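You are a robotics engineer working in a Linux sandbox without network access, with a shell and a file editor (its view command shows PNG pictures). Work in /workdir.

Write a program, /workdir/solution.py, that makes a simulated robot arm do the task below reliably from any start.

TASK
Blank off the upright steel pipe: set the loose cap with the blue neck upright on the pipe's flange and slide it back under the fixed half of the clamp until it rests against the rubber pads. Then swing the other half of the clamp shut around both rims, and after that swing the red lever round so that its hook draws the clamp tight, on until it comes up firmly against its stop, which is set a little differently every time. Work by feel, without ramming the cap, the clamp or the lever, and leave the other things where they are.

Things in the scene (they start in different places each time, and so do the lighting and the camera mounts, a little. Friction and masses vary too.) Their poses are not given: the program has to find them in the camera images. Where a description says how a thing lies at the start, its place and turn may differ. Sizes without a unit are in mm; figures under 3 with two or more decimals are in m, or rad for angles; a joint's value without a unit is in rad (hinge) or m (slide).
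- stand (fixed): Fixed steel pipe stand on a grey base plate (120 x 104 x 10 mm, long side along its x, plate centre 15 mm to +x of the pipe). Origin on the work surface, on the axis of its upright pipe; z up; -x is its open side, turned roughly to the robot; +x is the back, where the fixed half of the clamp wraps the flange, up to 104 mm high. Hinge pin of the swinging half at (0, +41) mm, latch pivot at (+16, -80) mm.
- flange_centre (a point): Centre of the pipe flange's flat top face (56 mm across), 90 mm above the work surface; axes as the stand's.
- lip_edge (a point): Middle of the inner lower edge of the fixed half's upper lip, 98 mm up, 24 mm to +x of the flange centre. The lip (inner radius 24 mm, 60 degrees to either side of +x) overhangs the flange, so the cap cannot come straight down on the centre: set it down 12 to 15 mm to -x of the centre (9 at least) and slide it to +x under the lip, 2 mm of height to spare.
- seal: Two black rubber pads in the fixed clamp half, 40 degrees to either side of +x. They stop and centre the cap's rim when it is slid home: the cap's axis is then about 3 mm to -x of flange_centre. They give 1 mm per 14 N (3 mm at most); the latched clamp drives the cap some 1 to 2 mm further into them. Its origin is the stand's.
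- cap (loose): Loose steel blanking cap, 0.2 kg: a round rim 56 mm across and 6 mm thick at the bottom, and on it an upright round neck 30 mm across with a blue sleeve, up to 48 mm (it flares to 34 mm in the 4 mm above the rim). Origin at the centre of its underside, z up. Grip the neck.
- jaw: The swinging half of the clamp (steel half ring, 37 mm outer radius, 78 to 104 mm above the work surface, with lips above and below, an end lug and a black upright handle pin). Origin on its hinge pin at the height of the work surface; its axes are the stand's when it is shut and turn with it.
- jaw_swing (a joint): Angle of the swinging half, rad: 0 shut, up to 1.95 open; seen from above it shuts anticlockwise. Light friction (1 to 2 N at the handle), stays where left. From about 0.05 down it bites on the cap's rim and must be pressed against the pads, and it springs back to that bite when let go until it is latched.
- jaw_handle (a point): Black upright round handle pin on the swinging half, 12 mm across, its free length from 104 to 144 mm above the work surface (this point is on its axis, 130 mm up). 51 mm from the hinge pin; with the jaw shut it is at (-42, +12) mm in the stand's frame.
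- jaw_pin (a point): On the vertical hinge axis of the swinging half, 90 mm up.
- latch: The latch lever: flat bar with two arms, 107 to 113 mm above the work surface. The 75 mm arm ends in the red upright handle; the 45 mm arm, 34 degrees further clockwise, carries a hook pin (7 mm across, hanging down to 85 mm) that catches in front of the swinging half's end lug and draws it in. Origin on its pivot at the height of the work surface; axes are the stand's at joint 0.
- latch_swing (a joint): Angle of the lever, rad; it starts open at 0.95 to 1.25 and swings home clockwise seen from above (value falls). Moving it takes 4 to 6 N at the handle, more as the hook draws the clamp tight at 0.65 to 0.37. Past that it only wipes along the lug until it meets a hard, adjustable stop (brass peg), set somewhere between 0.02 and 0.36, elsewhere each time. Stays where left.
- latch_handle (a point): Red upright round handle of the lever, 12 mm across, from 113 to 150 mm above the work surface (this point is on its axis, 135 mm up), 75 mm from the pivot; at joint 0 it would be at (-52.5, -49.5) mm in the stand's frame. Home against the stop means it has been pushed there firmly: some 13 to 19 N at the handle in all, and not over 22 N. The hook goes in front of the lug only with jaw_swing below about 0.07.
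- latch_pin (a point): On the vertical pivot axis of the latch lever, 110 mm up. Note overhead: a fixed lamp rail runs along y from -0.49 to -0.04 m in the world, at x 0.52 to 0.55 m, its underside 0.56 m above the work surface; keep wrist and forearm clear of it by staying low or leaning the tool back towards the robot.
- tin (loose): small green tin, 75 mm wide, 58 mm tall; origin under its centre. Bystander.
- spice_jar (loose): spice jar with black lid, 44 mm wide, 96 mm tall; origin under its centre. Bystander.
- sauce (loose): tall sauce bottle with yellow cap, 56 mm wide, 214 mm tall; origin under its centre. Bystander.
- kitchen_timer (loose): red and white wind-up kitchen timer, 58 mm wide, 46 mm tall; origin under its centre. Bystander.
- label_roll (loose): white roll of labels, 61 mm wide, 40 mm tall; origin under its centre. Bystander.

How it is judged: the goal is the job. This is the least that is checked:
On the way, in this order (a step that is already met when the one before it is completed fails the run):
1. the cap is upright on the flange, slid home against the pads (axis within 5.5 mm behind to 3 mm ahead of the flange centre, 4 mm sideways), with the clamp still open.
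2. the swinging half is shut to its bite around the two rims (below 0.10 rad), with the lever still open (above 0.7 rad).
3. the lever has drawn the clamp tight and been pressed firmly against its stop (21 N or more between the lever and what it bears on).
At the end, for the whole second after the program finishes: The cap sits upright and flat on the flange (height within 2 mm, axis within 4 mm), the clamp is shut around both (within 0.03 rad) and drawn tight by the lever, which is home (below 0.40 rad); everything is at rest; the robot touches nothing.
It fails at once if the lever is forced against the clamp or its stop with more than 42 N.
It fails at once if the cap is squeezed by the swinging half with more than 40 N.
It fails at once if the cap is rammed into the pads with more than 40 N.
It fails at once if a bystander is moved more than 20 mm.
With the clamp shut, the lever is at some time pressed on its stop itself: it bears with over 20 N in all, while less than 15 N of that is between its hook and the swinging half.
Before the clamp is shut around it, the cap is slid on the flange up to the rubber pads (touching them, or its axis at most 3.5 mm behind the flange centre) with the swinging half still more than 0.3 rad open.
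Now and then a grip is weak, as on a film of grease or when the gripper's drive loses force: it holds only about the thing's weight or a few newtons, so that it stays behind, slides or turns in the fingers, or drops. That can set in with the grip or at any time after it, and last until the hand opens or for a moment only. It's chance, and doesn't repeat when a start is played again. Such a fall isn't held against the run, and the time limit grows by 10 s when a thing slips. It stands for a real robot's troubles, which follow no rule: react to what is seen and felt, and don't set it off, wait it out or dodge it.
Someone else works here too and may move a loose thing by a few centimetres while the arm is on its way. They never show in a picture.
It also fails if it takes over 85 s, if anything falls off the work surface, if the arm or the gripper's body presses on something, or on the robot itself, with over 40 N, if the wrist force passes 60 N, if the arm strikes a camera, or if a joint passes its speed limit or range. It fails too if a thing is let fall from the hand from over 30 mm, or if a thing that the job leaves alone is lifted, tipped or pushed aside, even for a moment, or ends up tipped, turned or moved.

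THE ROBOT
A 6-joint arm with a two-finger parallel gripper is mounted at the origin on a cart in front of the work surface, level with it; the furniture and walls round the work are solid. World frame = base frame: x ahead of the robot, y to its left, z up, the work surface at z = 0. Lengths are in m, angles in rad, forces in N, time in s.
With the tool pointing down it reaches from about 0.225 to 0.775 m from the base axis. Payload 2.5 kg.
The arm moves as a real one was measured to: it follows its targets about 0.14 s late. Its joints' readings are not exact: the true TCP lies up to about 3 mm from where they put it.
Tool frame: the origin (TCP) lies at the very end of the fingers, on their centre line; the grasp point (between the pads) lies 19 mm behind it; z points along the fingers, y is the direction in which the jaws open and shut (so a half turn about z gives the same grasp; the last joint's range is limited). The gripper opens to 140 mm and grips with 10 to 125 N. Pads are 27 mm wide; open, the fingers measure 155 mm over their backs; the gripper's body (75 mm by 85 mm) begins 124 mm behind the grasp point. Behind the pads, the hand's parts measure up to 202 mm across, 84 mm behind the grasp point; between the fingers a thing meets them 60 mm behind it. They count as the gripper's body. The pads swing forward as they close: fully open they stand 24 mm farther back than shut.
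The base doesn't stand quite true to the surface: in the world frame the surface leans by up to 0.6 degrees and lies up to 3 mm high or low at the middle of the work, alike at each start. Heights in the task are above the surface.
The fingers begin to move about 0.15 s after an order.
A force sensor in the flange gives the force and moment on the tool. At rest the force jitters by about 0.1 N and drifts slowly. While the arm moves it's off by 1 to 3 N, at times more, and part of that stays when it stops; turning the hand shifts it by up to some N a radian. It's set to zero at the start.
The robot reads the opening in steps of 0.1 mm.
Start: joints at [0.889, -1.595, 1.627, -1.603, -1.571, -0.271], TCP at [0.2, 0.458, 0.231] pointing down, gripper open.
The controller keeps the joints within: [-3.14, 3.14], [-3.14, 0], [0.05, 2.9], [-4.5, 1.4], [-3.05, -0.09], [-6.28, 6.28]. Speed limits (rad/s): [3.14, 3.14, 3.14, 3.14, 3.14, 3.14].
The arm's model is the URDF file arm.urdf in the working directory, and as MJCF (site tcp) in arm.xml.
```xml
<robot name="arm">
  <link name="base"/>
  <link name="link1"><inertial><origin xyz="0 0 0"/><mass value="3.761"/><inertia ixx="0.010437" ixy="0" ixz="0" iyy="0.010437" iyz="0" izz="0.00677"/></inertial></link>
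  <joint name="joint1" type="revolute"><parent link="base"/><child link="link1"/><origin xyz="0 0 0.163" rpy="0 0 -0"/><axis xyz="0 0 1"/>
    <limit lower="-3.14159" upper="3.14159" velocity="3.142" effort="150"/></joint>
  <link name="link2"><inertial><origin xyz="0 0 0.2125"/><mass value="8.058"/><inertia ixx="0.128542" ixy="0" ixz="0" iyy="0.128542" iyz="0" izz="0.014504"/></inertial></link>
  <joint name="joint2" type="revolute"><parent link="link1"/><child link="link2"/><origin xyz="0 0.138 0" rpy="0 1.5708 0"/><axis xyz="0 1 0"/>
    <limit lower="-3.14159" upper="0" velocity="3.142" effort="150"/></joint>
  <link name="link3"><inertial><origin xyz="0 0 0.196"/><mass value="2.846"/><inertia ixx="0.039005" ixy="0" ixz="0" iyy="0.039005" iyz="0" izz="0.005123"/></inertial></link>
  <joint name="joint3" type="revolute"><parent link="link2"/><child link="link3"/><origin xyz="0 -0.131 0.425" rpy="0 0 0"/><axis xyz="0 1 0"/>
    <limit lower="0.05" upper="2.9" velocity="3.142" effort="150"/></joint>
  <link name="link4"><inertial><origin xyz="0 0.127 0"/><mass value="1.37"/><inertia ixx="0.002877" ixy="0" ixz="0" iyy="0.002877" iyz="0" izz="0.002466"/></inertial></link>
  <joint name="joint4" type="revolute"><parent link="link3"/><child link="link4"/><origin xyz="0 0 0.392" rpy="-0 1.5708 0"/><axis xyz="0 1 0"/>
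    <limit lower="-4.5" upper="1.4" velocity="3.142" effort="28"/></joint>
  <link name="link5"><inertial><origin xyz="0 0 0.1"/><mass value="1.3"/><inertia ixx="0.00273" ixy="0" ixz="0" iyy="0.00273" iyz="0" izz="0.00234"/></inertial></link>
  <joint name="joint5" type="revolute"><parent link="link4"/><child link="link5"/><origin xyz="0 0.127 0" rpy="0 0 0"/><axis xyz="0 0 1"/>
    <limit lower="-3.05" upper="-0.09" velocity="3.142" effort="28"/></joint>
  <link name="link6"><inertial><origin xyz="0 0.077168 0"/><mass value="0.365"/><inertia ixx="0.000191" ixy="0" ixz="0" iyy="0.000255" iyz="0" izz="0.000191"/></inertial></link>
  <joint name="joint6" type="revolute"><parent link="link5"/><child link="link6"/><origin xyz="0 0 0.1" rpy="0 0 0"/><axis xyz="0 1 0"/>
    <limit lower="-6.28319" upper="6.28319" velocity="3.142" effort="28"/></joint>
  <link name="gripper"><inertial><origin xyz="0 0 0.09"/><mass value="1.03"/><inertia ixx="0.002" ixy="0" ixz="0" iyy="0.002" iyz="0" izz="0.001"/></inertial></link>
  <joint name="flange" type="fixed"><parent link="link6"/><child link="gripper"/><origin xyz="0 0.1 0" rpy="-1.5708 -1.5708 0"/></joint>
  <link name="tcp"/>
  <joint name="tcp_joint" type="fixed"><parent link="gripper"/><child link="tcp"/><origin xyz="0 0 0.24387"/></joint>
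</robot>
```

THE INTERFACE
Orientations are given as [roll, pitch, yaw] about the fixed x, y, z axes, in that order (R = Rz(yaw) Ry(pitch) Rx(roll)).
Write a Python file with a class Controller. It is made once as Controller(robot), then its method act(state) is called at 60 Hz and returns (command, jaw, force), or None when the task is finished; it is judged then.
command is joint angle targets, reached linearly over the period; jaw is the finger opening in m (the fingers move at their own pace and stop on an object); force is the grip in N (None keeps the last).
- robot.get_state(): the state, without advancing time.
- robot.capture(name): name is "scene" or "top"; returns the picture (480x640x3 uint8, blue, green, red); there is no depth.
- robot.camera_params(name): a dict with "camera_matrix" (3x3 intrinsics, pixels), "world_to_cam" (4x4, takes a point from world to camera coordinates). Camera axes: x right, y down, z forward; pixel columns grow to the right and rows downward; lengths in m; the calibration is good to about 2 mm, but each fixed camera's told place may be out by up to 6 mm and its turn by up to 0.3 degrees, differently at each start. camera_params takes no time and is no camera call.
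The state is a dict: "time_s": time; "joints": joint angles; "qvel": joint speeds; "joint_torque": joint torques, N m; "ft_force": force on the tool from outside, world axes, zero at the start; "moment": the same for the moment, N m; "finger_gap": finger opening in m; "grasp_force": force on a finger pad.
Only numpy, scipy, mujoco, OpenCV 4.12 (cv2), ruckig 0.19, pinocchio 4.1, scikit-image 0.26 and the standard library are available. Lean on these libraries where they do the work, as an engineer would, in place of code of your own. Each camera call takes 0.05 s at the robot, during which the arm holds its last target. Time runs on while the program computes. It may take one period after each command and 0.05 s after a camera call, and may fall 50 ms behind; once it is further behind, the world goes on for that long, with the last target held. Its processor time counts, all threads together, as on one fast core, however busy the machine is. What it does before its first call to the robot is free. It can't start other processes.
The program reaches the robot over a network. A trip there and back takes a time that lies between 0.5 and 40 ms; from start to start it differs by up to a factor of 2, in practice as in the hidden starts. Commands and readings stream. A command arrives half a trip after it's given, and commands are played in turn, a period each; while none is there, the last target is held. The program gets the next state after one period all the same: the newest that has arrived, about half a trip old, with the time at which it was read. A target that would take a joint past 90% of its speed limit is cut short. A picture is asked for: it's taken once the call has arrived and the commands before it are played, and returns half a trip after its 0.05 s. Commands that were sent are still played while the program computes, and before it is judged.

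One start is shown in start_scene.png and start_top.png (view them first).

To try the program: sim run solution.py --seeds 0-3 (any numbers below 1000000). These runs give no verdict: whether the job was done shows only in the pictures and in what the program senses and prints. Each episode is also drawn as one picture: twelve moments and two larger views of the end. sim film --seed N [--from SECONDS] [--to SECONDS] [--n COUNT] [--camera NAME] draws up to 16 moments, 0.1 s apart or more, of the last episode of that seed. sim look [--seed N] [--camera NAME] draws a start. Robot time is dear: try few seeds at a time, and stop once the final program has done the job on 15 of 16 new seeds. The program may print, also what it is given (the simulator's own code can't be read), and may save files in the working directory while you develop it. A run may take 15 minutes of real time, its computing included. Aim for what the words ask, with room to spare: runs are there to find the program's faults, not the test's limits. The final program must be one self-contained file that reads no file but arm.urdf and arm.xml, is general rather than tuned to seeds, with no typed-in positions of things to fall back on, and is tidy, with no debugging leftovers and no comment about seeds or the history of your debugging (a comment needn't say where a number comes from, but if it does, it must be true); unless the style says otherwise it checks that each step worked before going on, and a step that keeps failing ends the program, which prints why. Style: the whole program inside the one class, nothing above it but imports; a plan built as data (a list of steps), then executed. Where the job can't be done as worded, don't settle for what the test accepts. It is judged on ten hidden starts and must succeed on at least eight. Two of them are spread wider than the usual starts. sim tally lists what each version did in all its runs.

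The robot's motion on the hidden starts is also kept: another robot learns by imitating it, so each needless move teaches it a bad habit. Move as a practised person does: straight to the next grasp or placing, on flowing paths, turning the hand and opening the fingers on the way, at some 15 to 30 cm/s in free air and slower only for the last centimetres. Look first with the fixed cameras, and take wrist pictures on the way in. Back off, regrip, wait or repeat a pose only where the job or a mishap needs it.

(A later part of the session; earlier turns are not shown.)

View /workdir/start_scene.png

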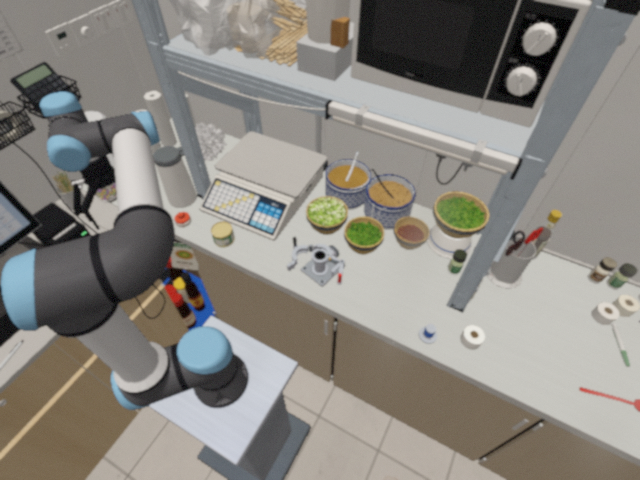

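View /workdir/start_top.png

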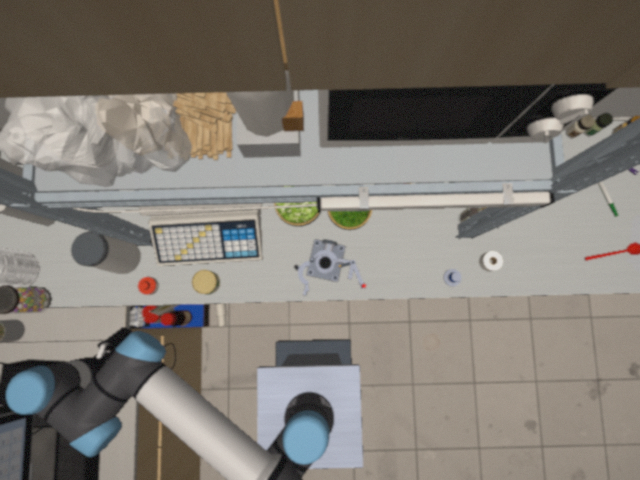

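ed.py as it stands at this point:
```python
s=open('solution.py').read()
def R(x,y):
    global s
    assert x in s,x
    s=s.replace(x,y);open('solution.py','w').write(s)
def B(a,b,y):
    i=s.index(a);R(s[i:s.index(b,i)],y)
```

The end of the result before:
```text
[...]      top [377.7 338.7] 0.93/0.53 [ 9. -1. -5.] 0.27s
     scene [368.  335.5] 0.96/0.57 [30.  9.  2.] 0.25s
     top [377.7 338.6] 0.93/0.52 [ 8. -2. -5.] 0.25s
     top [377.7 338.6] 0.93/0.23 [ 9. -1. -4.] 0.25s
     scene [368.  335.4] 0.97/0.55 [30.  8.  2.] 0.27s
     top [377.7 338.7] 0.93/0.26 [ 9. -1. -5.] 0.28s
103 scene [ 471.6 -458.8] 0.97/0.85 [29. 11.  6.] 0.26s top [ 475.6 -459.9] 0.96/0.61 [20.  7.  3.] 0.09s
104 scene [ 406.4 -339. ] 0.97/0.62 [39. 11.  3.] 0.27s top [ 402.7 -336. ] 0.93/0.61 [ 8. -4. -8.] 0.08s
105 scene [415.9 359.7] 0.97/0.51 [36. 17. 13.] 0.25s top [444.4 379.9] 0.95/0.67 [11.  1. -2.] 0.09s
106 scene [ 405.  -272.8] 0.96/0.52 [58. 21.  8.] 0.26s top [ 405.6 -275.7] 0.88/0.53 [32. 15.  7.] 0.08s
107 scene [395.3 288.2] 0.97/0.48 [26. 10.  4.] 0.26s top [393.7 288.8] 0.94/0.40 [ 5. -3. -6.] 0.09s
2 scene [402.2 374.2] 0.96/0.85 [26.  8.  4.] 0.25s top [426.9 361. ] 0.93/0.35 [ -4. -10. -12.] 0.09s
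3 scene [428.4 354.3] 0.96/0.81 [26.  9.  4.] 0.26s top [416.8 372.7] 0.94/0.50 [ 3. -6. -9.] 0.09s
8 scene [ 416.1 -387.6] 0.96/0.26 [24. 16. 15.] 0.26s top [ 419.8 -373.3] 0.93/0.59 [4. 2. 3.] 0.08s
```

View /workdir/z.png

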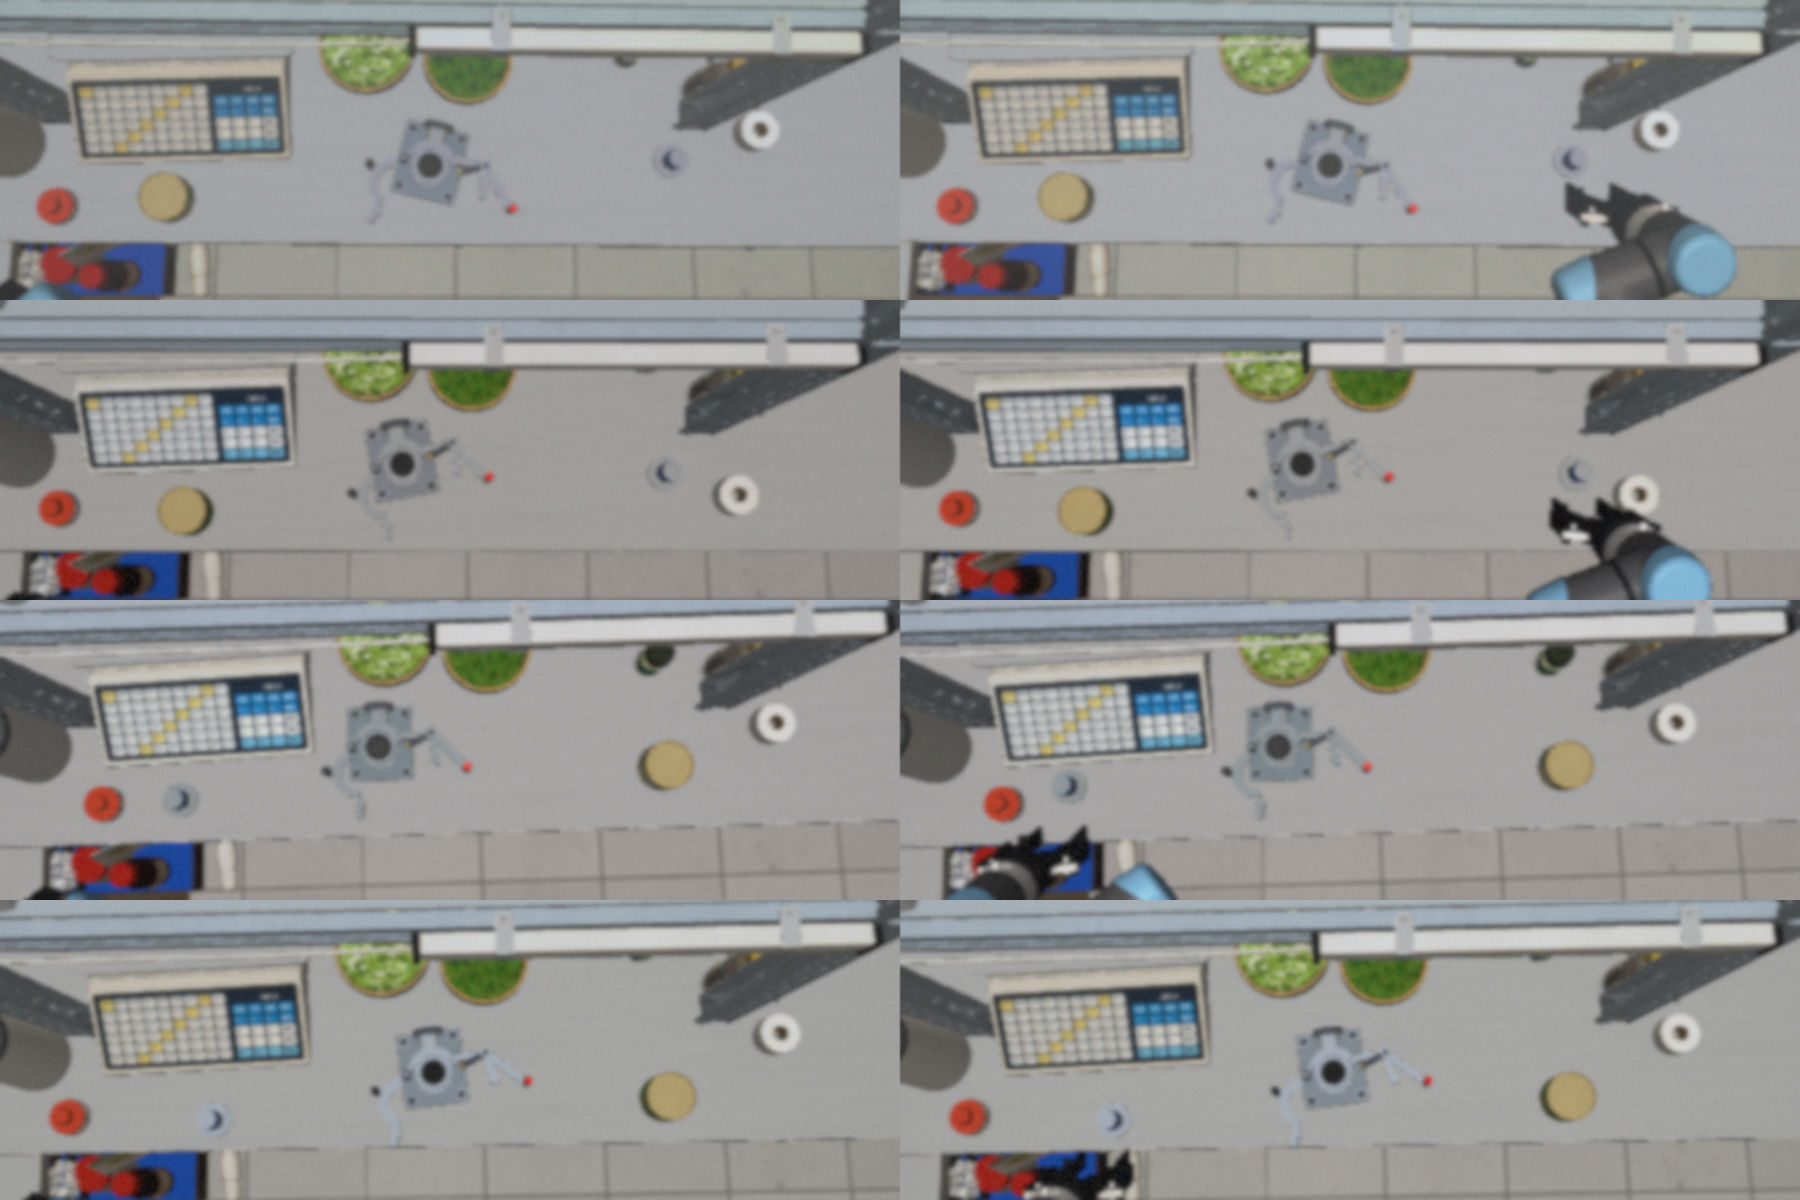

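```bash
cd /workdir; python3 - <<'E'
from ed import R,B
R('None, 0.82','None, {"scene": 0.9, "top": 0.8}[camera]')
R('''            if match > best_match and blue[2] < 0.4 * steel[2] and blue[0] > blue[2]:''','''            tint = blue / np.maximum(steel, 1e-3)
            if match > best_match and tint[2] < min(0.4, tint[0] + 0.01):''')
B('        """Searches the whole work','            if place is not None and','''        """Searches from the side, then from above: first where the cap last was, then everywhere."""
        searches = [("scene", *self.SEARCH_AREA, 24), ("top", *self.SEARCH_AREA, 100)]
        if self.cap is not None:
            searches.insert(1, ("top", np.maximum(self.cap - 0.12, self.SEARCH_AREA[0]), self.cap + 0.12, 24))
        for camera, low, high, tries in searches:
            place = self.find_cap(camera, self.picture(camera), low, high, tries)
''')
R('past_seat > 0.007','past_seat > 0.008');R('axis=1) < 0.24]','axis=1) < 0.21]')
R('STOP_FORCE = 17.5','STOP_FORCE = 17.8')
R("    # The stand and its two swinging parts, in the stand's frame.\n","""    # The stand and its swinging parts, in the stand's frame. A part's arm runs from its pivot to its pin
    # at joint 0 and turns anticlockwise (opens=1) or clockwise (-1) as it opens. The pin is picked out
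    # by BGR colour weights at some heights; hand_yaw tabulates the pushing hand's heading against the joint.
""")
R("        def render(shift):","        def render(shift):  # 0 on the fingers, 1 off them")
R("""touching the clamp.\"\"\"
        parts""","""touching the clamp.\"\"\"
        parts""")
E
python3 - <<'E'
import pickle,numpy as np
for s,pk in((100,17.75),(101,17.61),(103,16.13),(104,17.95),(105,17.71),(106,17.2),(107,16.78)):
    L=pickle.load(open(f'data/r{s}.pkl','rb'))['log'];f=np.array([l[3]['ft_force'] for l in L if l[0]=='latch_lever']);print(s,pk,np.linalg.norm(f[-5:].mean(0)-f[9:15].mean(0)).round(1))
E
cat solution.py; awk 'length>120' solution.py
```

```text
100 17.75 17.8
101 17.61 18.2
103 16.13 17.2
104 17.95 18.0
105 17.71 17.5
106 17.2 17.4
107 16.78 17.1
from collections import deque

import cv2
import mujoco
import numpy as np
import ruckig
from scipy import ndimage
from scipy.interpolate import BSpline
from scipy.optimize import least_squares
from scipy.spatial import ConvexHull
from scipy.spatial.transform import Rotation


class Controller:
    """Caps the pipe, shuts the clamp and latches it.

    A hand pose is (x, y, z, yaw, lean): the TCP, the heading of the pads' faces
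    (the jaws shut across it) and how far the tool leans back against that heading.
    Steps are generators that yield one pose per control period.
    """

    class Failed(Exception):
        """A step did not work; the text says why."""

    DT = 1 / 60
    CAMERAS = ("top", "scene")
    SEARCH_AREA = (0.33, -0.65), (0.65, 0.65)

    # The stand and its swinging parts, in the stand's frame. A part's arm runs from its pivot to its pin
    # at joint 0 and turns anticlockwise (opens=1) or clockwise (-1) as it opens. The pin is picked out
    # by BGR colour weights at some heights; hand_yaw tabulates the pushing hand's heading against the joint.
    FLANGE_Z = 0.090
    BOLTS = [(x, y, 0.013) for x in (-0.033, 0.063) for y in (-0.040, 0.040)]
    JAW = dict(pivot=(0.0, 0.041), arm=(-0.042, -0.029), opens=-1, travel=(-0.15, 2.1),
               colour=(-1, -1, -1), heights=(0.118, 0.128, 0.138), hand_yaw=((0.4, 2.2), (0.15, -1.1)))
    LEVER = dict(pivot=(0.016, -0.080), arm=(-0.0685, 0.0305), opens=1, travel=(-0.1, 1.5),
                 colour=(-1, -1, 2), heights=(0.122, 0.133, 0.144), hand_yaw=((0, 1.5), (0.15, 0.15)))
    PEG = dict(pivot=(0.016, -0.080), arm=(-0.0140, 0.0375), opens=1, travel=(-0.05, 0.45),
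               colour=(-1, 0, 1), heights=(0.113,))
    LUG = dict(pivot=(0.0, 0.041), arm=(-0.010, -0.100), opens=-1)
    SET_DOWN_X = -0.0135
    SEAT_X = -0.003
    NECK = 0.030
    CAP_WEIGHT = 2.0

    # What the cameras see, as upright cylinders: (radius, bottom, top, colour number).
    BORE_SHAPE = [(0.0185, 0.0, 0.0, 1)]
    CAP_SHAPE = [(0.028, 0.0, 0.006, 2), (0.015, 0.009, 0.045, 1), (0.0145, 0.045, 0.048, 2)]
    # A finger's pad and the link behind it, as corners (half width, out from the pad's face, tool z).
    FINGER_SHAPE = [[(0.0135, 0, 0), (0.0135, 0.0075, 0), (0.0135, 0, -0.065), (0.0135, 0.013, -0.065)],
                    [(0.018, 0.004, -0.066), (0.018, 0.030, -0.066), (0.018, 0, -0.1), (0.018, 0.035, -0.1)]]

    # How the hand works.
    LEAN = 0.3            # keeps the wrist off the lamp rail and out of the top camera's way
    GRIP = 45.0
    GRIP_X = 0.002        # TCP ahead of the cap's axis, which centres the leaning pads on the neck
    GRIP_Z = 0.025        # TCP above the cap's underside, so that the fingers clear the lip
    PUSH_Z = 0.126        # TCP height when pushing a handle
    OVER_Z = 0.170        # a height that clears both handles
    TOUCH = 0.0135        # from the TCP to the axis of a handle that the shut fingers touch
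    RUN_UP = 0.019        # how far behind a handle the fingers come down
    SEAT_FORCE = 9.0
    BITE_FORCE = 6.0
    STOP_FORCE = 17.8
    ATTEMPTS = 4

    def __init__(self, robot):
        cv2.setNumThreads(1)
        self.model = mujoco.MjModel.from_xml_path("arm.xml")
        self.data = mujoco.MjData(self.model)
        self.robot = robot
        self.projection = {}
        for camera in self.CAMERAS:
            params = robot.camera_params(camera)
            self.projection[camera] = np.array(params["camera_matrix"]) @ np.array(params["world_to_cam"])[:3]
        self.state = robot.get_state()
        self.joints = np.array(self.state["joints"])
        self.pose = self.home = self.pose_of(self.joints)
        self.velocity = np.zeros(5)
        self.opening = self.state["finger_gap"]
        self.forces = deque(maxlen=30)
        self.cap = None

        # Each entry: a step, and its remedy should it fail. A remedy returns the step to go on from.
        self.plan = [
            (self.locate_stand, self.look_again),
            (self.locate_cap, self.clear_view),
            (self.grasp_cap, self.recover_cap),
            (self.carry_cap, self.recover_cap),
            (self.lower_cap, self.recover_cap),
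            (self.slide_cap, self.regrip_on_flange),
            (self.leave_cap, self.regrip_on_flange),
            (self.shut_jaw, self.return_to_jaw),
            (self.leave_jaw, self.return_to_jaw),
            (self.latch_lever, self.return_to_lever),
            (self.leave_lever, self.return_to_lever),
        ]
        self.poses = self.execute()

    def act(self, state):
        self.state = state
        self.forces.append(np.array(state["ft_force"]))
        pose = next(self.poses, None)
        if pose is None:
            return None
        self.pose, self.velocity = pose, (pose - self.pose) / self.DT
        self.joints = self.inverse(pose, self.joints)
        return self.joints, self.opening, self.GRIP

    def execute(self):
        steps = [step for step, _ in self.plan]
        failures = [0] * len(steps)
        index = 0
        while index < len(steps):
            step, remedy = self.plan[index]
            try:
                yield from step()
                index += 1
                continue
            except self.Failed as reason:
                print(f"{step.__name__} failed at {self.state['time_s']:.1f} s: {reason}")
            failures[index] += 1
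            try:
                yield from self.brake()
                if failures[index] == self.ATTEMPTS:
                    raise self.Failed(f"{step.__name__} keeps failing")
                index = steps.index((yield from remedy()))
            except self.Failed as reason:
                print(f"giving up: {reason}")
                return
        print("done: the pipe is capped and the clamp is latched")

    # --------------------------------------------------------------------- steps

    def locate_stand(self):
        images = {camera: self.picture(camera) for camera in self.CAMERAS}
        self.stand_seen, self.yaw = self.find_stand(images)
        self.centre = np.mean(list(self.stand_seen.values()), axis=0)
        self.jaw_angle = self.find_angle(self.JAW, **images)
        self.lever_angle = self.find_angle(self.LEVER, **images)
        self.stop_angle = self.find_angle(self.PEG, top=images["top"])
        yield self.pose

    def locate_cap(self):
        """Searches from the side, then from above: first where the cap last was, then everywhere."""
        searches = [("scene", *self.SEARCH_AREA, 24), ("top", *self.SEARCH_AREA, 100)]
        if self.cap is not None:
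            searches.insert(1, ("top", np.maximum(self.cap - 0.12, self.SEARCH_AREA[0]), self.cap + 0.12, 24))
        for camera, low, high, tries in searches:
            place = self.find_cap(camera, self.picture(camera), low, high, tries)
            if place is not None and np.linalg.norm(place - self.stand_seen[camera]) > 0.08:
                self.cap = place + self.centre - self.stand_seen[camera]
                yield self.pose
                return
        raise self.Failed("no upright cap is to be seen on the work surface")

    def grasp_cap(self):
        """Comes in from the robot's side. A last look finds the fingers, and the cap if it was moved."""
        yaw = self.free_heading()
        self.opening = 0.060
        near = np.r_[self.cap + self.turned((-0.06, 0), yaw), 0.07, yaw, self.LEAN]
        yield from self.watchful(self.move(*self.way_over(near), near))
        yield from self.hold(0.15)

        image = self.picture("top")
        seen = self.cap - self.centre + self.stand_seen["top"]
        if np.linalg.norm(self.cap - self.centre) > 0.18:
            found = self.find_cap("top", image, seen - 0.07, seen + 0.07, tries=8)
            seen = seen if found is None else found
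        offset = self.fit_fingers(image, self.opening, least_match=0.9)
        if offset is not None:
            self.centre = self.stand_seen["top"] - offset
        self.cap = seen + self.centre - self.stand_seen["top"]

        grasp = np.r_[self.cap + self.turned((self.GRIP_X, 0), yaw), self.GRIP_Z, near[3:]]
        corner = np.r_[self.cap + self.turned((-0.04, 0), yaw), self.GRIP_Z + 0.004, near[3:]]
        yield from self.watchful(self.move(corner, grasp, speed=0.16))
        yield from self.grip()

    def carry_cap(self):
        """Lifts the cap over the handles and brings it down to just above the flange's open side."""
        start = self.pose
        above = self.holding_at(self.SET_DOWN_X, 0.018)
        height = self.OVER_Z + self.GRIP_Z + 0.01
        span = above[:2] - start[:2]
        length = max(np.linalg.norm(span), 0.25)
        way = [np.r_[start[:2], (start[2] + height) / 2, start[3:]],
               np.r_[start[:2] + 0.6 * (1 - 0.25 / length) * span, height, start[3:]],
               np.r_[above[:2] - 0.07 / length * span, height, above[3:]],
               np.r_[above[:2], height, above[3:]]]
        for pose in self.watchful(self.move(*way, above, end_speed=0.022)):
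            self.check_grip()
            yield pose

    def lower_cap(self):
        """Sets the cap down by feel, then sees how far it is off the stand's centre line."""
        if (yield from self.touch_down()) > 0.011:  # as high as the lip: come down further back
            back = self.turned((-0.009, 0), self.yaw)
            yield from self.move(self.pose + (0, 0, 0.003, 0, 0), self.pose + np.r_[back, 0.003, 0, 0], speed=0.03)
            yield from self.touch_down()
        offset = self.fit_fingers(self.picture("top"), self.NECK, least_match=0.55)
        if offset is not None:
            aside = self.turned(self.stand_seen["top"] - offset - self.centre, -self.yaw)[1]
            self.centre = self.centre + self.turned((0, np.clip(aside, -0.007, 0.007)), self.yaw)

    def slide_cap(self):
        """Slides the cap along the centre line, barely resting on the flange, until the pads push back."""
        settled = 0
        for _ in range(round(6 / self.DT)):
            self.check_grip()
            force = self.force(3) - self.free_force
            resistance = -self.turned(force, -self.yaw)[0]
            past_seat, aside = self.turned(self.pose - self.holding_at(self.SEAT_X), -self.yaw)
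            settled = settled + 1 if resistance > 0.65 * self.SEAT_FORCE else 0
            if settled > 6:
                if past_seat < -0.004:
                    raise self.Failed("the cap is held up short of the pads")
                return
            if past_seat > 0.008:
                break
            slide = 0.009 * np.clip([1 - resistance / self.SEAT_FORCE, -aside / 0.001], -1, 1)
            yield self.pose + np.r_[self.turned(slide, self.yaw), 0.0003 * (force[2] - 2.5), 0, 0] * self.DT
        raise self.Failed("the pads were not felt")

    def leave_cap(self):
        """Lets go, hops behind the swinging half's handle and checks that the cap has stayed home."""
        yield self.pose - np.r_[self.turned((0.001, 0), self.yaw), 0, 0, 0]  # or the pads would spring it back
        yield from self.hold(0.1)
        yield from self.release()
        yield from self.hop(self.behind(self.JAW, self.jaw_angle, self.RUN_UP))
        bore = self.stand_seen["scene"]
        place, match, _ = self.fit_shape("scene", self.picture("scene"), self.CAP_SHAPE, bore, self.FLANGE_Z, 8)
        along, aside = self.turned(place - bore, -self.yaw)
        if match > 0.6 and (along < self.SEAT_X - 0.0023 or abs(aside) > 0.003):
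            raise self.Failed("the cap is not home against the pads")

    def shut_jaw(self):
        """Sweeps the swinging half round and presses it lightly on its bite."""
        slow_from = 0.14
        angles = np.linspace(self.jaw_angle + 0.35, slow_from, 9)[1:]
        yield from self.move(*(self.behind(self.JAW, angle) for angle in angles), speed=0.16, end_speed=0.008)
        angle = yield from self.press(self.JAW, slow_from, self.BITE_FORCE, ((0,), (0.008,)), zero_after=0.28)
        if angle > 0.10:
            raise self.Failed("the swinging half is held up before its bite")

    def leave_jaw(self):
        """Hops behind the lever's handle and checks that the hook will pass in front of the lug."""
        yield from self.hop(self.behind(self.LEVER, self.lever_angle, self.RUN_UP), back=0.014)
        if self.find_angle(self.JAW, top=self.picture("top")) > 0.08:
            raise self.Failed("the swinging half is not shut")

    def latch_lever(self):
        """Pushes the lever home. The hand keeps its heading, as turning it would shift the force reading."""
        yield from self.hold(0.25)
        start = self.lever_angle + self.RUN_UP / np.linalg.norm(self.LEVER["arm"])
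        speeds = (self.stop_angle + 0.03, self.stop_angle + 0.14, 0.74, 0.92), (0.006, 0.028, 0.028, 0.08)
        angle = yield from self.press(self.LEVER, start, self.STOP_FORCE, speeds)
        if angle > 0.40:
            raise self.Failed("the lever is held up before its stop")

    def leave_lever(self):
        clear = self.pose + np.r_[self.turned((0, -0.022), self.pose[3]), 0, 0, 0]
        yield from self.move(clear, clear + (-0.02, 0, 0.055, 0, 0), speed=0.2)
        yield from self.hold(0.1)
        image = self.picture("top")
        if self.find_angle(self.LEVER, top=image) > 0.42 or self.find_angle(self.JAW, top=image) > 0.06:
            raise self.Failed("the clamp is not latched")

    # ------------------------------------------------------------------ remedies

    def look_again(self):
        yield self.pose
        return self.locate_stand

    def clear_view(self):
        """Takes the arm out of the top camera's view and, if that was not enough, out of both."""
        aside = np.r_[0.30, self.pose[1], self.OVER_Z + 0.04, 0, 0]
        if self.pose[0] > 0.31:
            yield from self.move(np.r_[self.pose[:2], aside[2], self.pose[3:]], aside)
        elif np.linalg.norm(self.pose - self.home) > 0.01:
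            yield from self.move(self.home)
        yield from self.hold(0.15)
        bore = self.stand_seen["top"]
        if self.fit_shape("top", self.picture("top"), self.BORE_SHAPE, bore, self.FLANGE_Z, 8)[1] < 0.5:
            return (yield from self.regrip_on_flange())  # the cap has fallen on the flange and hides the bore
        return self.locate_cap

    def recover_cap(self):
        """Goes on from wherever the cap now is: still in the hand, on the flange or on the work surface."""
        if self.holds_cap():
            return self.carry_cap
        if np.linalg.norm(self.pose[:2] - self.centre) < 0.025:
            return (yield from self.regrip_on_flange(self.SET_DOWN_X))
        self.cap = self.pose[:2]
        yield from self.release()
        if self.pose[2] < 0.06:
            above = np.r_[self.pose[:2], 0.08, self.pose[3:]]
            yield from self.move(above, above + np.r_[self.turned((-0.07, 0), self.pose[3]), 0, 0, 0])
< truncated lines 306-396 >
... = min(wanted, speed + 0.5 * self.DT)
            angle -= speed * self.DT / radius
            yield self.behind(part, angle)
        raise self.Failed("the handle met no firm resistance")

    def watchful(self, poses):
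        """Passes a free move on, and springs back if the hand runs into something."""
        for tick, pose in enumerate(poses):
            if tick > 40 and np.linalg.norm(self.force(2) - self.recent_force()) > 12:
                yield from np.linspace(self.pose, self.actual_pose() - 0.03 * self.velocity, 4)[1:]
                yield from self.hold(0.4)
                raise self.Failed("the hand ran into something")
            yield pose

    def force(self, samples):
        return np.mean(list(self.forces)[-samples:], axis=0)

    def recent_force(self):
        """The reading of a moment ago, against which a new contact stands out."""
        return np.median(list(self.forces)[-22:-5], axis=0)

    # ------------------------------------------------------------------ geometry

    def holding_at(self, x, lift=0.0):
        """The pose that holds the cap on the flange, at x along the stand."""
        xy = self.centre + self.turned((x + self.GRIP_X, 0), self.yaw)
        return np.r_[xy, self.FLANGE_Z + self.GRIP_Z + lift, self.yaw, self.LEAN]

    def behind(self, part, angle, gap=0.0):
        """The pose in which the back of the shut fingers is a gap behind a handle, along its arc."""
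        angle = angle + gap / np.linalg.norm(part["arm"])
        yaw = self.yaw + np.interp(angle, *part["hand_yaw"])
        offset = self.turned((0, -part["opens"] * self.TOUCH), yaw)
        return np.r_[self.on_arc(part, angle, self.centre, self.yaw) + offset, self.PUSH_Z, yaw, self.LEAN]

    def way_over(self, goal):
        """Corners that take a move over the clamp, or none if the straight way stays clear of it."""
        line = np.linspace(self.pose, goal, 30)
        close = line[np.linalg.norm(line[:, :2] - self.centre, axis=1) < 0.21]
        if len(close) == 0 or np.linalg.norm((goal - self.pose)[:2]) < 0.07:
            return []
        return [np.r_[pose[:2], self.OVER_Z + 0.015, pose[3:]] for pose in np.linspace(close[0], close[-1], 4)]

    def free_heading(self):
        """The straightest heading in which the hand reaches the cap without touching the clamp."""
        parts = [self.centre + self.turned((0.03, 0), np.arange(6))]
        for part, angle in ((self.JAW, self.jaw_angle), (self.LUG, self.jaw_angle), (self.LEVER, self.lever_angle)):
            pivot = self.centre + self.turned(part["pivot"], self.yaw)
            parts.append(np.linspace(pivot, self.on_arc(part, angle, self.centre, self.yaw), 6))
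        for yaw in sorted(np.linspace(-1.5, 1.5, 21), key=abs):
            x, y = self.turned((np.vstack(parts) - self.cap).T, -yaw).T
            if not np.any((-0.12 < x) & (x < 0.018) & (np.abs(y) < 0.08)):
                return yaw
        raise self.Failed("the cap lies too close under the clamp to be gripped")

    @staticmethod
    def turned(vector, angle):
        """A plane vector turned by an angle, or by each of an array of angles."""
        c, s = np.cos(angle), np.sin(angle)
        return np.stack([c * vector[0] - s * vector[1], s * vector[0] + c * vector[1]], -1)

    def on_arc(self, part, angle, centre, yaw):
        """Where the end of a part's arm is at a joint angle, for a given stand pose."""
        return centre + self.turned(part["pivot"], yaw) + self.turned(part["arm"], yaw + part["opens"] * angle)

    # -------------------------------------------------------------------- vision

    def picture(self, camera):
        return self.robot.capture(camera).astype(np.float32) / 255

    def project(self, camera, xy, z):
        """Pixels (column, row) of points xy at height z."""
        P = self.projection[camera]
        p = xy @ P[:, :2].T + P[:, 2] * z + P[:, 3]
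        return p[..., :2] / p[..., 2:]

    def rays(self, camera, u, v):
        """Sight lines through pixels, as xy = foot + slope * z."""
        P = self.projection[camera]
        inverse = np.linalg.inv(P[:, :3])
        eye = -inverse @ P[:, 3]
        direction = np.stack([u, v, np.ones_like(u)], -1) @ inverse.T
        slope = direction[..., :2] / direction[..., 2:]
        return eye[:2] - slope * eye[2], slope

    def sample(self, camera, response, xy, z):
        """Values of a one-channel picture at points xy at height z."""
        uv = self.project(camera, xy, z).astype(np.float32)
        grid = uv.reshape(len(uv), -1, 2)
        return cv2.remap(response, grid, None, cv2.INTER_LANCZOS4).reshape(uv.shape[:-1])

    @staticmethod
    def spots(channel, size):
        """Response to bright spots of about the given size in pixels."""
        return cv2.GaussianBlur(channel, (0, 0), size) - cv2.GaussianBlur(channel, (0, 0), 2 * size)

    def peaks(self, camera, response, z, low, high, count):
        """The strongest local maxima of a response within a rectangle at height z."""
        grid = np.stack(np.mgrid[low[0]:high[0]:0.003, low[1]:high[1]:0.003], -1)
        values = self.sample(camera, response, grid, z)
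        is_peak = values == ndimage.maximum_filter(values, 7)
        return grid[is_peak][np.argsort(-values[is_peak])[:count]]

    def fit_shape(self, camera, image, shape, xy, z, half, background=True):
        """Fits a stack of cylinders standing at height z to the picture around xy.

        Without the background, only the pixels within its outline count.
        Returns its place, the share of the patch's variance that it explains, and its colours.
        """
        u0, v0 = np.rint(self.project(camera, xy, z + shape[-1][2] / 2)).astype(int)
        v, u = np.mgrid[v0 - half:v0 + half + 1, u0 - half:u0 + half + 1]
        seen = image[v.clip(0, 479), u.clip(0, 639)].reshape(-1, 3) ** 2.2
        foot, slope = self.rays(camera, u, v)

        def render(place):
            cover = np.zeros(u.shape + (3,))
            cover[..., 0] = 1
            nearest = ((place - foot) * slope).sum(-1) / ((slope ** 2).sum(-1) + 1e-12)
            for radius, bottom, top, colour in shape:
                miss = foot + slope * nearest.clip(z + bottom, z + top)[..., None] - place
                inside = np.clip(0.5 + (radius - np.linalg.norm(miss, axis=-1)) / 0.0035, 0, 1)
                cover *= 1 - inside[..., None]
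                cover[..., colour] += inside
            return cv2.GaussianBlur(cover, (7, 7), 0.85).reshape(-1, 3)

        def compare(place):
            cover = render(place)[used]
            colours = np.linalg.lstsq(cover, seen[used], rcond=None)[0]
            return (seen[used] - cover @ colours).ravel(), colours

        for _ in range(1 if background else 2):
            used = (render(xy)[:, 0] < 0.15) | background
            xy = xy + least_squares(lambda d: compare(xy + d / 500)[0], np.zeros(2), max_nfev=8, ftol=1e-3).x / 500
        error, colours = compare(xy)
        return xy, 1 - error @ error / (((seen[used] - seen[used].mean(0)) ** 2).sum() + 1e-9), colours

    def fit_fingers(self, image, gap, least_match):
        """How far the top camera sees the black fingertips from where the joints put them, or None."""
        tcp, R = self.forward(self.joints)
        pad = (0, gap / 2, -0.024 * (gap / 0.14) ** 2)

        def pixels(points, side):
            world = tcp + (np.array(points) + pad) * (1, side, 1) @ R.T
            return self.project("top", world[:, :2], world[:, 2:])

        solids = [[(sign * x, y, z) for x, y, z in corners for sign in (-1, 1)] for corners in self.FINGER_SHAPE]
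        outlines = [ConvexHull(pixels(solid, side)).equations for solid in solids for side in (-1, 1)]
        tips = np.vstack([pixels([(0.0135, 0.004, -0.004)], side) for side in (-1, 1)])
        low, high = tips.min(0).astype(int) - 13, tips.max(0).astype(int) + 14
        grid = np.stack(np.meshgrid(np.arange(low[0], high[0]), np.arange(low[1], high[1])), -1)
        seen = image[grid[..., 1].clip(0, 479), grid[..., 0].clip(0, 639)].mean(-1) ** 2.2

        def render(shift):  # 0 on the fingers, 1 off them
            outside = np.min([((grid - shift) @ edges[:, :2].T + edges[:, 2]).max(-1) for edges in outlines], 0)
            return cv2.GaussianBlur(np.clip(0.5 + outside, 0, 1), (7, 7), 0.85)

        def near_tips(shift):
            return np.linalg.norm(grid[..., None, :] - tips - shift, axis=-1).min(-1) < 4.5

        def error(shift):
            basis = np.c_[render(shift)[mask], np.ones(mask.sum())]
            return seen[mask] - basis @ np.linalg.lstsq(basis, seen[mask], rcond=None)[0]

        inner = np.s_[6:-6, 6:-6]
        score = cv2.matchTemplate(seen, np.float32(render(0)[inner]), cv2.TM_CCOEFF_NORMED,
                                  mask=np.uint8(near_tips(0)[inner]))
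        shift = np.array(cv2.minMaxLoc(np.nan_to_num(score, posinf=0))[3]) - 6.0
        mask = near_tips(shift)
        fit = least_squares(error, shift, max_nfev=8)
        if 1 - fit.fun.var() / seen[mask].var() < least_match:
            return None
        foot, slope = self.rays("top", *(self.project("top", tcp[:2], tcp[2]) + fit.x))
        return foot + slope * tcp[2] - tcp[:2]

    def find_cap(self, camera, image, low, high, tries):
        """Where a camera sees the cap standing upright within a rectangle of the work surface, or None."""
        if camera == "scene":
            response = self.spots(0.8 * image[..., 0] - image[..., 2], 2.5)
        else:
            response = self.spots(0.5 * image[..., 0] - image[..., 2], 1.5)
        best, best_match = None, {"scene": 0.9, "top": 0.8}[camera]
        for sleeve in self.peaks(camera, response, 0.027, low, high, tries):
            away = -self.rays(camera, *self.project(camera, sleeve, 0))[1]
            guess = sleeve + 0.012 * away / np.linalg.norm(away)
            place, match, (_, blue, steel) = self.fit_shape(camera, image, self.CAP_SHAPE, guess, 0, 11, False)
            tint = blue / np.maximum(steel, 1e-3)
            if match > best_match and tint[2] < min(0.4, tint[0] + 0.01):
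                best, best_match = place, match
        return best

    def find_stand(self, images):
        """The stand's place as each camera sees it, and its yaw."""
        darkness = -images["top"].mean(-1)
        dots = self.spots(darkness, 1.2)
        yaws = np.arange(-1.0, 1.0, 0.002)
        best = None
        for guess in self.peaks("top", self.spots(darkness, 3.5), self.FLANGE_Z, *self.SEARCH_AREA, 20):
            centre, match, _ = self.fit_shape("top", images["top"], self.BORE_SHAPE, guess, self.FLANGE_Z, 8)
            bolts = np.array([self.sample("top", dots, centre + self.turned(b, yaws), b[2]) for b in self.BOLTS])
            pivot = self.sample("top", dots, centre + self.turned(self.LEVER["pivot"], yaws), 0.115)
            score = np.log(np.maximum(np.vstack([bolts, pivot]), 0.002)).mean(0)
            if match > 0.7 and score.max() > np.log(0.01) and (best is None or score.max() > best[0]):
                best = score.max(), centre, yaws[ndimage.gaussian_filter1d(score, 5).argmax()]
        if best is None:
            raise self.Failed("the stand is not to be seen")
        _, centre, yaw = best
        bore = self.spots(-images["scene"].mean(-1), 3.0)
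        guess = self.peaks("scene", bore, self.FLANGE_Z, centre - 0.024, centre + 0.024, 1)[0]
        oblique = self.fit_shape("scene", images["scene"], self.BORE_SHAPE, guess, self.FLANGE_Z, 6)[0]
        return {"top": centre, "scene": oblique}, yaw

    def find_angle(self, part, **images):
        """The joint angle at which a part's pin, picked out by its colour weights, shows best."""
        angles = np.arange(*part["travel"], 0.004)
        score = 0
        for camera, image in images.items():
            response = self.spots(image @ np.float32(part["colour"]), 1.3)
            places = self.on_arc(part, angles, self.stand_seen[camera], self.yaw)
            score = score + sum(self.sample(camera, response, places, z) for z in part["heights"])
        return angles[ndimage.gaussian_filter1d(score, 3).argmax()]

    # -------------------------------------------------------------------- motion

    def forward(self, joints):
        self.data.qpos[:] = joints
        mujoco.mj_kinematics(self.model, self.data)
        return self.data.site_xpos[0].copy(), self.data.site_xmat[0].reshape(3, 3).copy()

    def pose_of(self, joints):
        position, R = self.forward(joints)
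        return np.r_[position, np.arctan2(R[0, 1], -R[1, 1]), np.arctan2(R[2, 0], -R[2, 2])]

    def actual_pose(self):
        return self.pose_of(self.state["joints"])

    def inverse(self, pose, joints):
        """Joint angles for a pose, by Newton steps from nearby ones."""
        wanted = Rotation.from_euler("xyz", [np.pi, -pose[4], pose[3]]).as_matrix()
        jacobian = np.zeros((6, 6))
        for _ in range(3):
            position, R = self.forward(joints)
            mujoco.mj_comPos(self.model, self.data)
            mujoco.mj_jacSite(self.model, self.data, jacobian[:3], jacobian[3:], 0)
            error = np.r_[pose[:3] - position, Rotation.from_matrix(wanted @ R.T).as_rotvec()]
            joints = joints + np.linalg.solve(jacobian, error)
        return joints

    def move(self, *poses, speed=0.28, end_speed=0.0):
        """One flowing move to the last pose, rounding off the corners at the others."""
        points = np.array([self.pose, *poses])
        degree = min(3, len(poses))
        knots = np.r_[np.zeros(degree), np.linspace(0, 1, len(points) - degree + 1), np.ones(degree)]
        path = BSpline(knots, points, degree)
        u = np.linspace(0, 1, 400)
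        pieces = np.linalg.norm(np.diff(path(u), axis=0) * [1, 1, 1, 0.16, 0.2], axis=1) + 1e-9
        heading = np.diff(path(u)[:, :3], axis=0) / pieces[:, None]
        curvature = np.linalg.norm(np.gradient(heading, axis=0), axis=1) / pieces
        # Tight bends count as longer than they are, which slows the hand in them.
        stretch = ndimage.gaussian_filter1d(np.clip(speed * np.sqrt(curvature / 1.8), 1, 3), 12)
        distance = np.r_[0, (pieces * stretch).cumsum()]
        limits, timing = ruckig.InputParameter(1), ruckig.Trajectory(1)
        limits.target_position, limits.target_velocity = [distance[-1]], [end_speed]
        limits.max_velocity, limits.max_acceleration, limits.max_jerk = [speed], [0.8], [6.0]
        ruckig.Ruckig(1).calculate(limits, timing)
        for t in np.linspace(0, timing.duration, int(timing.duration / self.DT) + 2)[1:]:
            yield path(np.interp(timing.at_time(t)[0][0], distance, u))

    def hold(self, seconds):
        for _ in range(round(seconds / self.DT)):
            yield self.pose

    def brake(self):
        velocity = self.velocity
        for share in np.linspace(1, 0, int(np.linalg.norm(velocity[:3]) / 1.5 / self.DT) + 2)[1:]:
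            yield self.pose + share * velocity * self.DT
```

```bash
cd /workdir; sed -i 's/# or the pads would spring it back/# ease off the springy pads/' solution.py; md5sum solution.py; sim run solution.py --seeds 200-207 | sed 's/(forces smoothed.*limit)//' | grep -v -e printed:
```

```text
5eba4b0f6124cfc0d4c66269c816be41  solution.py
seed 200: ran (24.73 s, 0.45 s of it while the program computed)
  peaks : {'wrist_N': 17.4, 'joint_speed': 0.56}
    done: the pipe is capped and the clamp is latched
seed 201: ran (23.91 s, 0.74 s of it while the program computed)
  peaks : {'wrist_N': 17.72, 'joint_speed': 0.6}
    done: the pipe is capped and the clamp is latched
seed 202: ran (21.8 s, 0.45 s of it while the program computed)
  peaks : {'wrist_N': 17.67, 'joint_speed': 0.58}
    done: the pipe is capped and the clamp is latched
seed 203: ran (22.51 s, 0.21 s of it while the program computed)
  peaks : {'wrist_N': 17.18, 'joint_speed': 0.58}; upsets: ['cap was moved 23 mm at 3.5 s']
    done: the pipe is capped and the clamp is latched
seed 204: ran (24.07 s, 0.27 s of it while the program computed)
  peaks : {'wrist_N': 18.32, 'joint_speed': 0.59}
    done: the pipe is capped and the clamp is latched
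seed 205: ran (23.92 s, 0.29 s of it while the program computed)
  peaks : {'wrist_N': 18.75, 'joint_speed': 0.57}; upsets: ['cap was moved 21 mm at 3.4 s']
    done: the pipe is capped and the clamp is latched
seed 206: ran (22.13 s, 0.38 s of it while the program computed)
  peaks : {'wrist_N': 17.71, 'joint_speed': 0.58}; upsets: ['cap was moved 22 mm at 1.8 s']
    done: the pipe is capped and the clamp is latched
seed 207: ran (25.63 s, 0.42 s of it while the program computed)
  peaks : {'wrist_N': 16.85, 'joint_speed': 0.58}; upsets: ['cap was moved 16 mm at 1.0 s']
    carry_cap failed at 4.4 s: the cap's neck is not between the fingers
    done: the pipe is capped and the clamp is latched
seed 200 drawn, picture: /workdir/pics/film_56_200.png
seed 201 drawn, picture: /workdir/pics/film_56_201.png
seed 202 drawn, picture: /workdir/pics/film_56_202.png
seed 203 drawn, picture: /workdir/pics/film_56_203.png
seed 204 drawn, picture: /workdir/pics/film_56_204.png
seed 205 drawn, picture: /workdir/pics/film_56_205.png
seed 206 drawn, picture: /workdir/pics/film_56_206.png
seed 207 drawn, picture: /workdir/pics/film_56_207.png
8 run
```

```bash
cd /workdir; sim run solution.py --seeds 208-215 | sed 's/(forces smoothed.*limit)//' | grep -v -e printed: -e drawn; python3 - <<'E'
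import cv2,glob,numpy as np
r=[]
for s in range(200,216):
    im=cv2.imread(glob.glob(f'pics/film_*_{s}.png')[0]);c=cv2.resize(im[875:975,235:385],None,fx=3,fy=3,interpolation=cv2.INTER_CUBIC);cv2.putText(c,str(s),(3,20),0,.7,(0,0,255),2);r.append(c)
cv2.imwrite('z.png',np.vstack([np.hstack(r[i:i+4]) for i in range(0,16,4)]))
E
```

View /workdir/z.png

```text
seed 208: ran (22.2 s, 0.34 s of it while the program computed)
  peaks : {'wrist_N': 17.61, 'joint_speed': 0.58}
    done: the pipe is capped and the clamp is latched
seed 209: ran (21.87 s, 0.37 s of it while the program computed)
  peaks : {'wrist_N': 19.46, 'joint_speed': 0.57}
    done: the pipe is capped and the clamp is latched
seed 210: ran (21.72 s, 0.3 s of it while the program computed)
  peaks : {'wrist_N': 17.54, 'joint_speed': 0.59}; upsets: ['cap was moved 23 mm at 1.4 s']
    done: the pipe is capped and the clamp is latched
seed 211: ran (24.25 s, 0.48 s of it while the program computed)
  peaks : {'wrist_N': 18.26, 'joint_speed': 0.56}; upsets: ['cap was moved 22 mm at 3.7 s']
    done: the pipe is capped and the clamp is latched
seed 212: ran (21.87 s, 0.48 s of it while the program computed)
  peaks : {'wrist_N': 17.16, 'joint_speed': 0.56}
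    done: the pipe is capped and the clamp is latched
seed 213: ran (23.47 s, 0.3 s of it while the program computed)
  peaks : {'wrist_N': 17.87, 'joint_speed': 0.56}
    done: the pipe is capped and the clamp is latched
seed 214: ran (21.29 s, 0.41 s of it while the program computed)
  peaks : {'wrist_N': 17.53, 'joint_speed': 0.56}; upsets: ['cap was moved 24 mm at 1.6 s']
    done: the pipe is capped and the clamp is latched
seed 215: ran (23.94 s, 0.28 s of it while the program computed)
  peaks : {'wrist_N': 17.78, 'joint_speed': 0.56}; upsets: ['cap was moved 25 mm at 3.4 s']
    done: the pipe is capped and the clamp is latched
8 run
```

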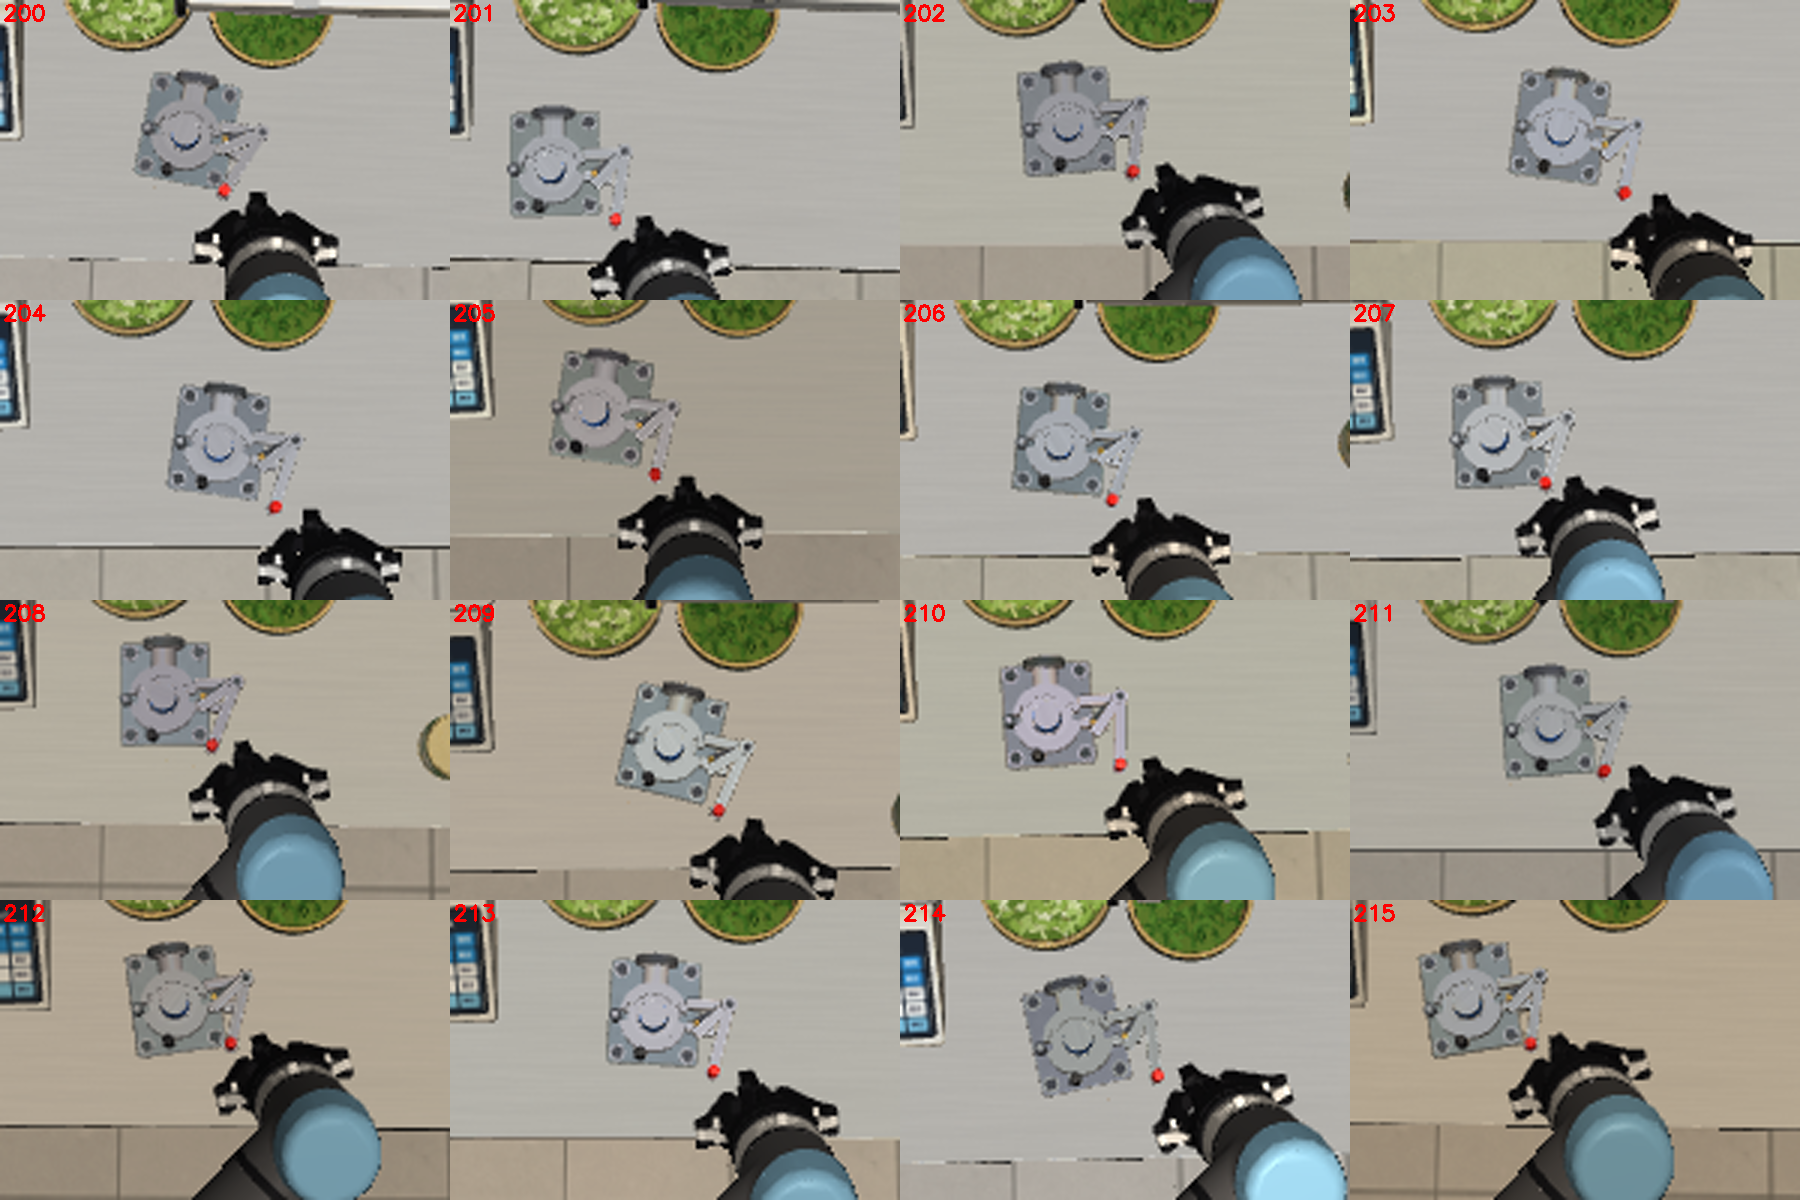

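```bash
cd /workdir; sim tally; md5sum solution.py; grep -n -i -E "seed|dbg|print|open\(" solution.py
```

```text
version 1, grab.py: 2 runs, on seeds 0-1; peak wrist force 0 N, highest fall 0 mm, largest shift of a thing to be left alone 0 mm
version 2, grab.py: 14 runs, on seeds 2-15; peak wrist force 0 N, highest fall 0 mm, largest shift of a thing to be left alone 0 mm
version 3, exp.py: 2 runs, on seeds 4-5; peak wrist force 11 N, highest fall 0 mm, largest shift of a thing to be left alone 0 mm
version 4, dev.py: 2 runs, on seeds 4-5; peak wrist force 17 N, highest fall 0 mm, largest shift of a thing to be left alone 0 mm
version 5, dev.py: 2 runs, on seeds 4-5; peak wrist force 63 N, highest fall 0 mm, largest shift of a thing to be left alone 0 mm
version 6, dev.py: 4 runs, on seeds 0-3; peak wrist force 18 N, highest fall 0 mm, largest shift of a thing to be left alone 0 mm
version 7, dev.py: 8 runs, on seeds 1-8; peak wrist force 19 N, highest fall 0 mm, largest shift of a thing to be left alone 0 mm
version 8, dev.py: 6 runs, on seeds 1-3,5-6,8; peak wrist force 18 N, highest fall 5 mm, largest shift of a thing to be left alone 0 mm
version 9, dev.py: 8 runs, on seeds 100-107; peak wrist force 18 N, highest fall 0 mm, largest shift of a thing to be left alone 0 mm
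version 10, solution.py as it stands: 16 runs, on seeds 200-215; peak wrist force 20 N, highest fall 62 mm, largest shift of a thing to be left alone 0 mm
5eba4b0f6124cfc0d4c66269c816be41  solution.py
121:                print(f"{step.__name__} failed at {self.state['time_s']:.1f} s: {reason}")
129:                print(f"giving up: {reason}")
131:        print("done: the pipe is capped and the clamp is latched")
```

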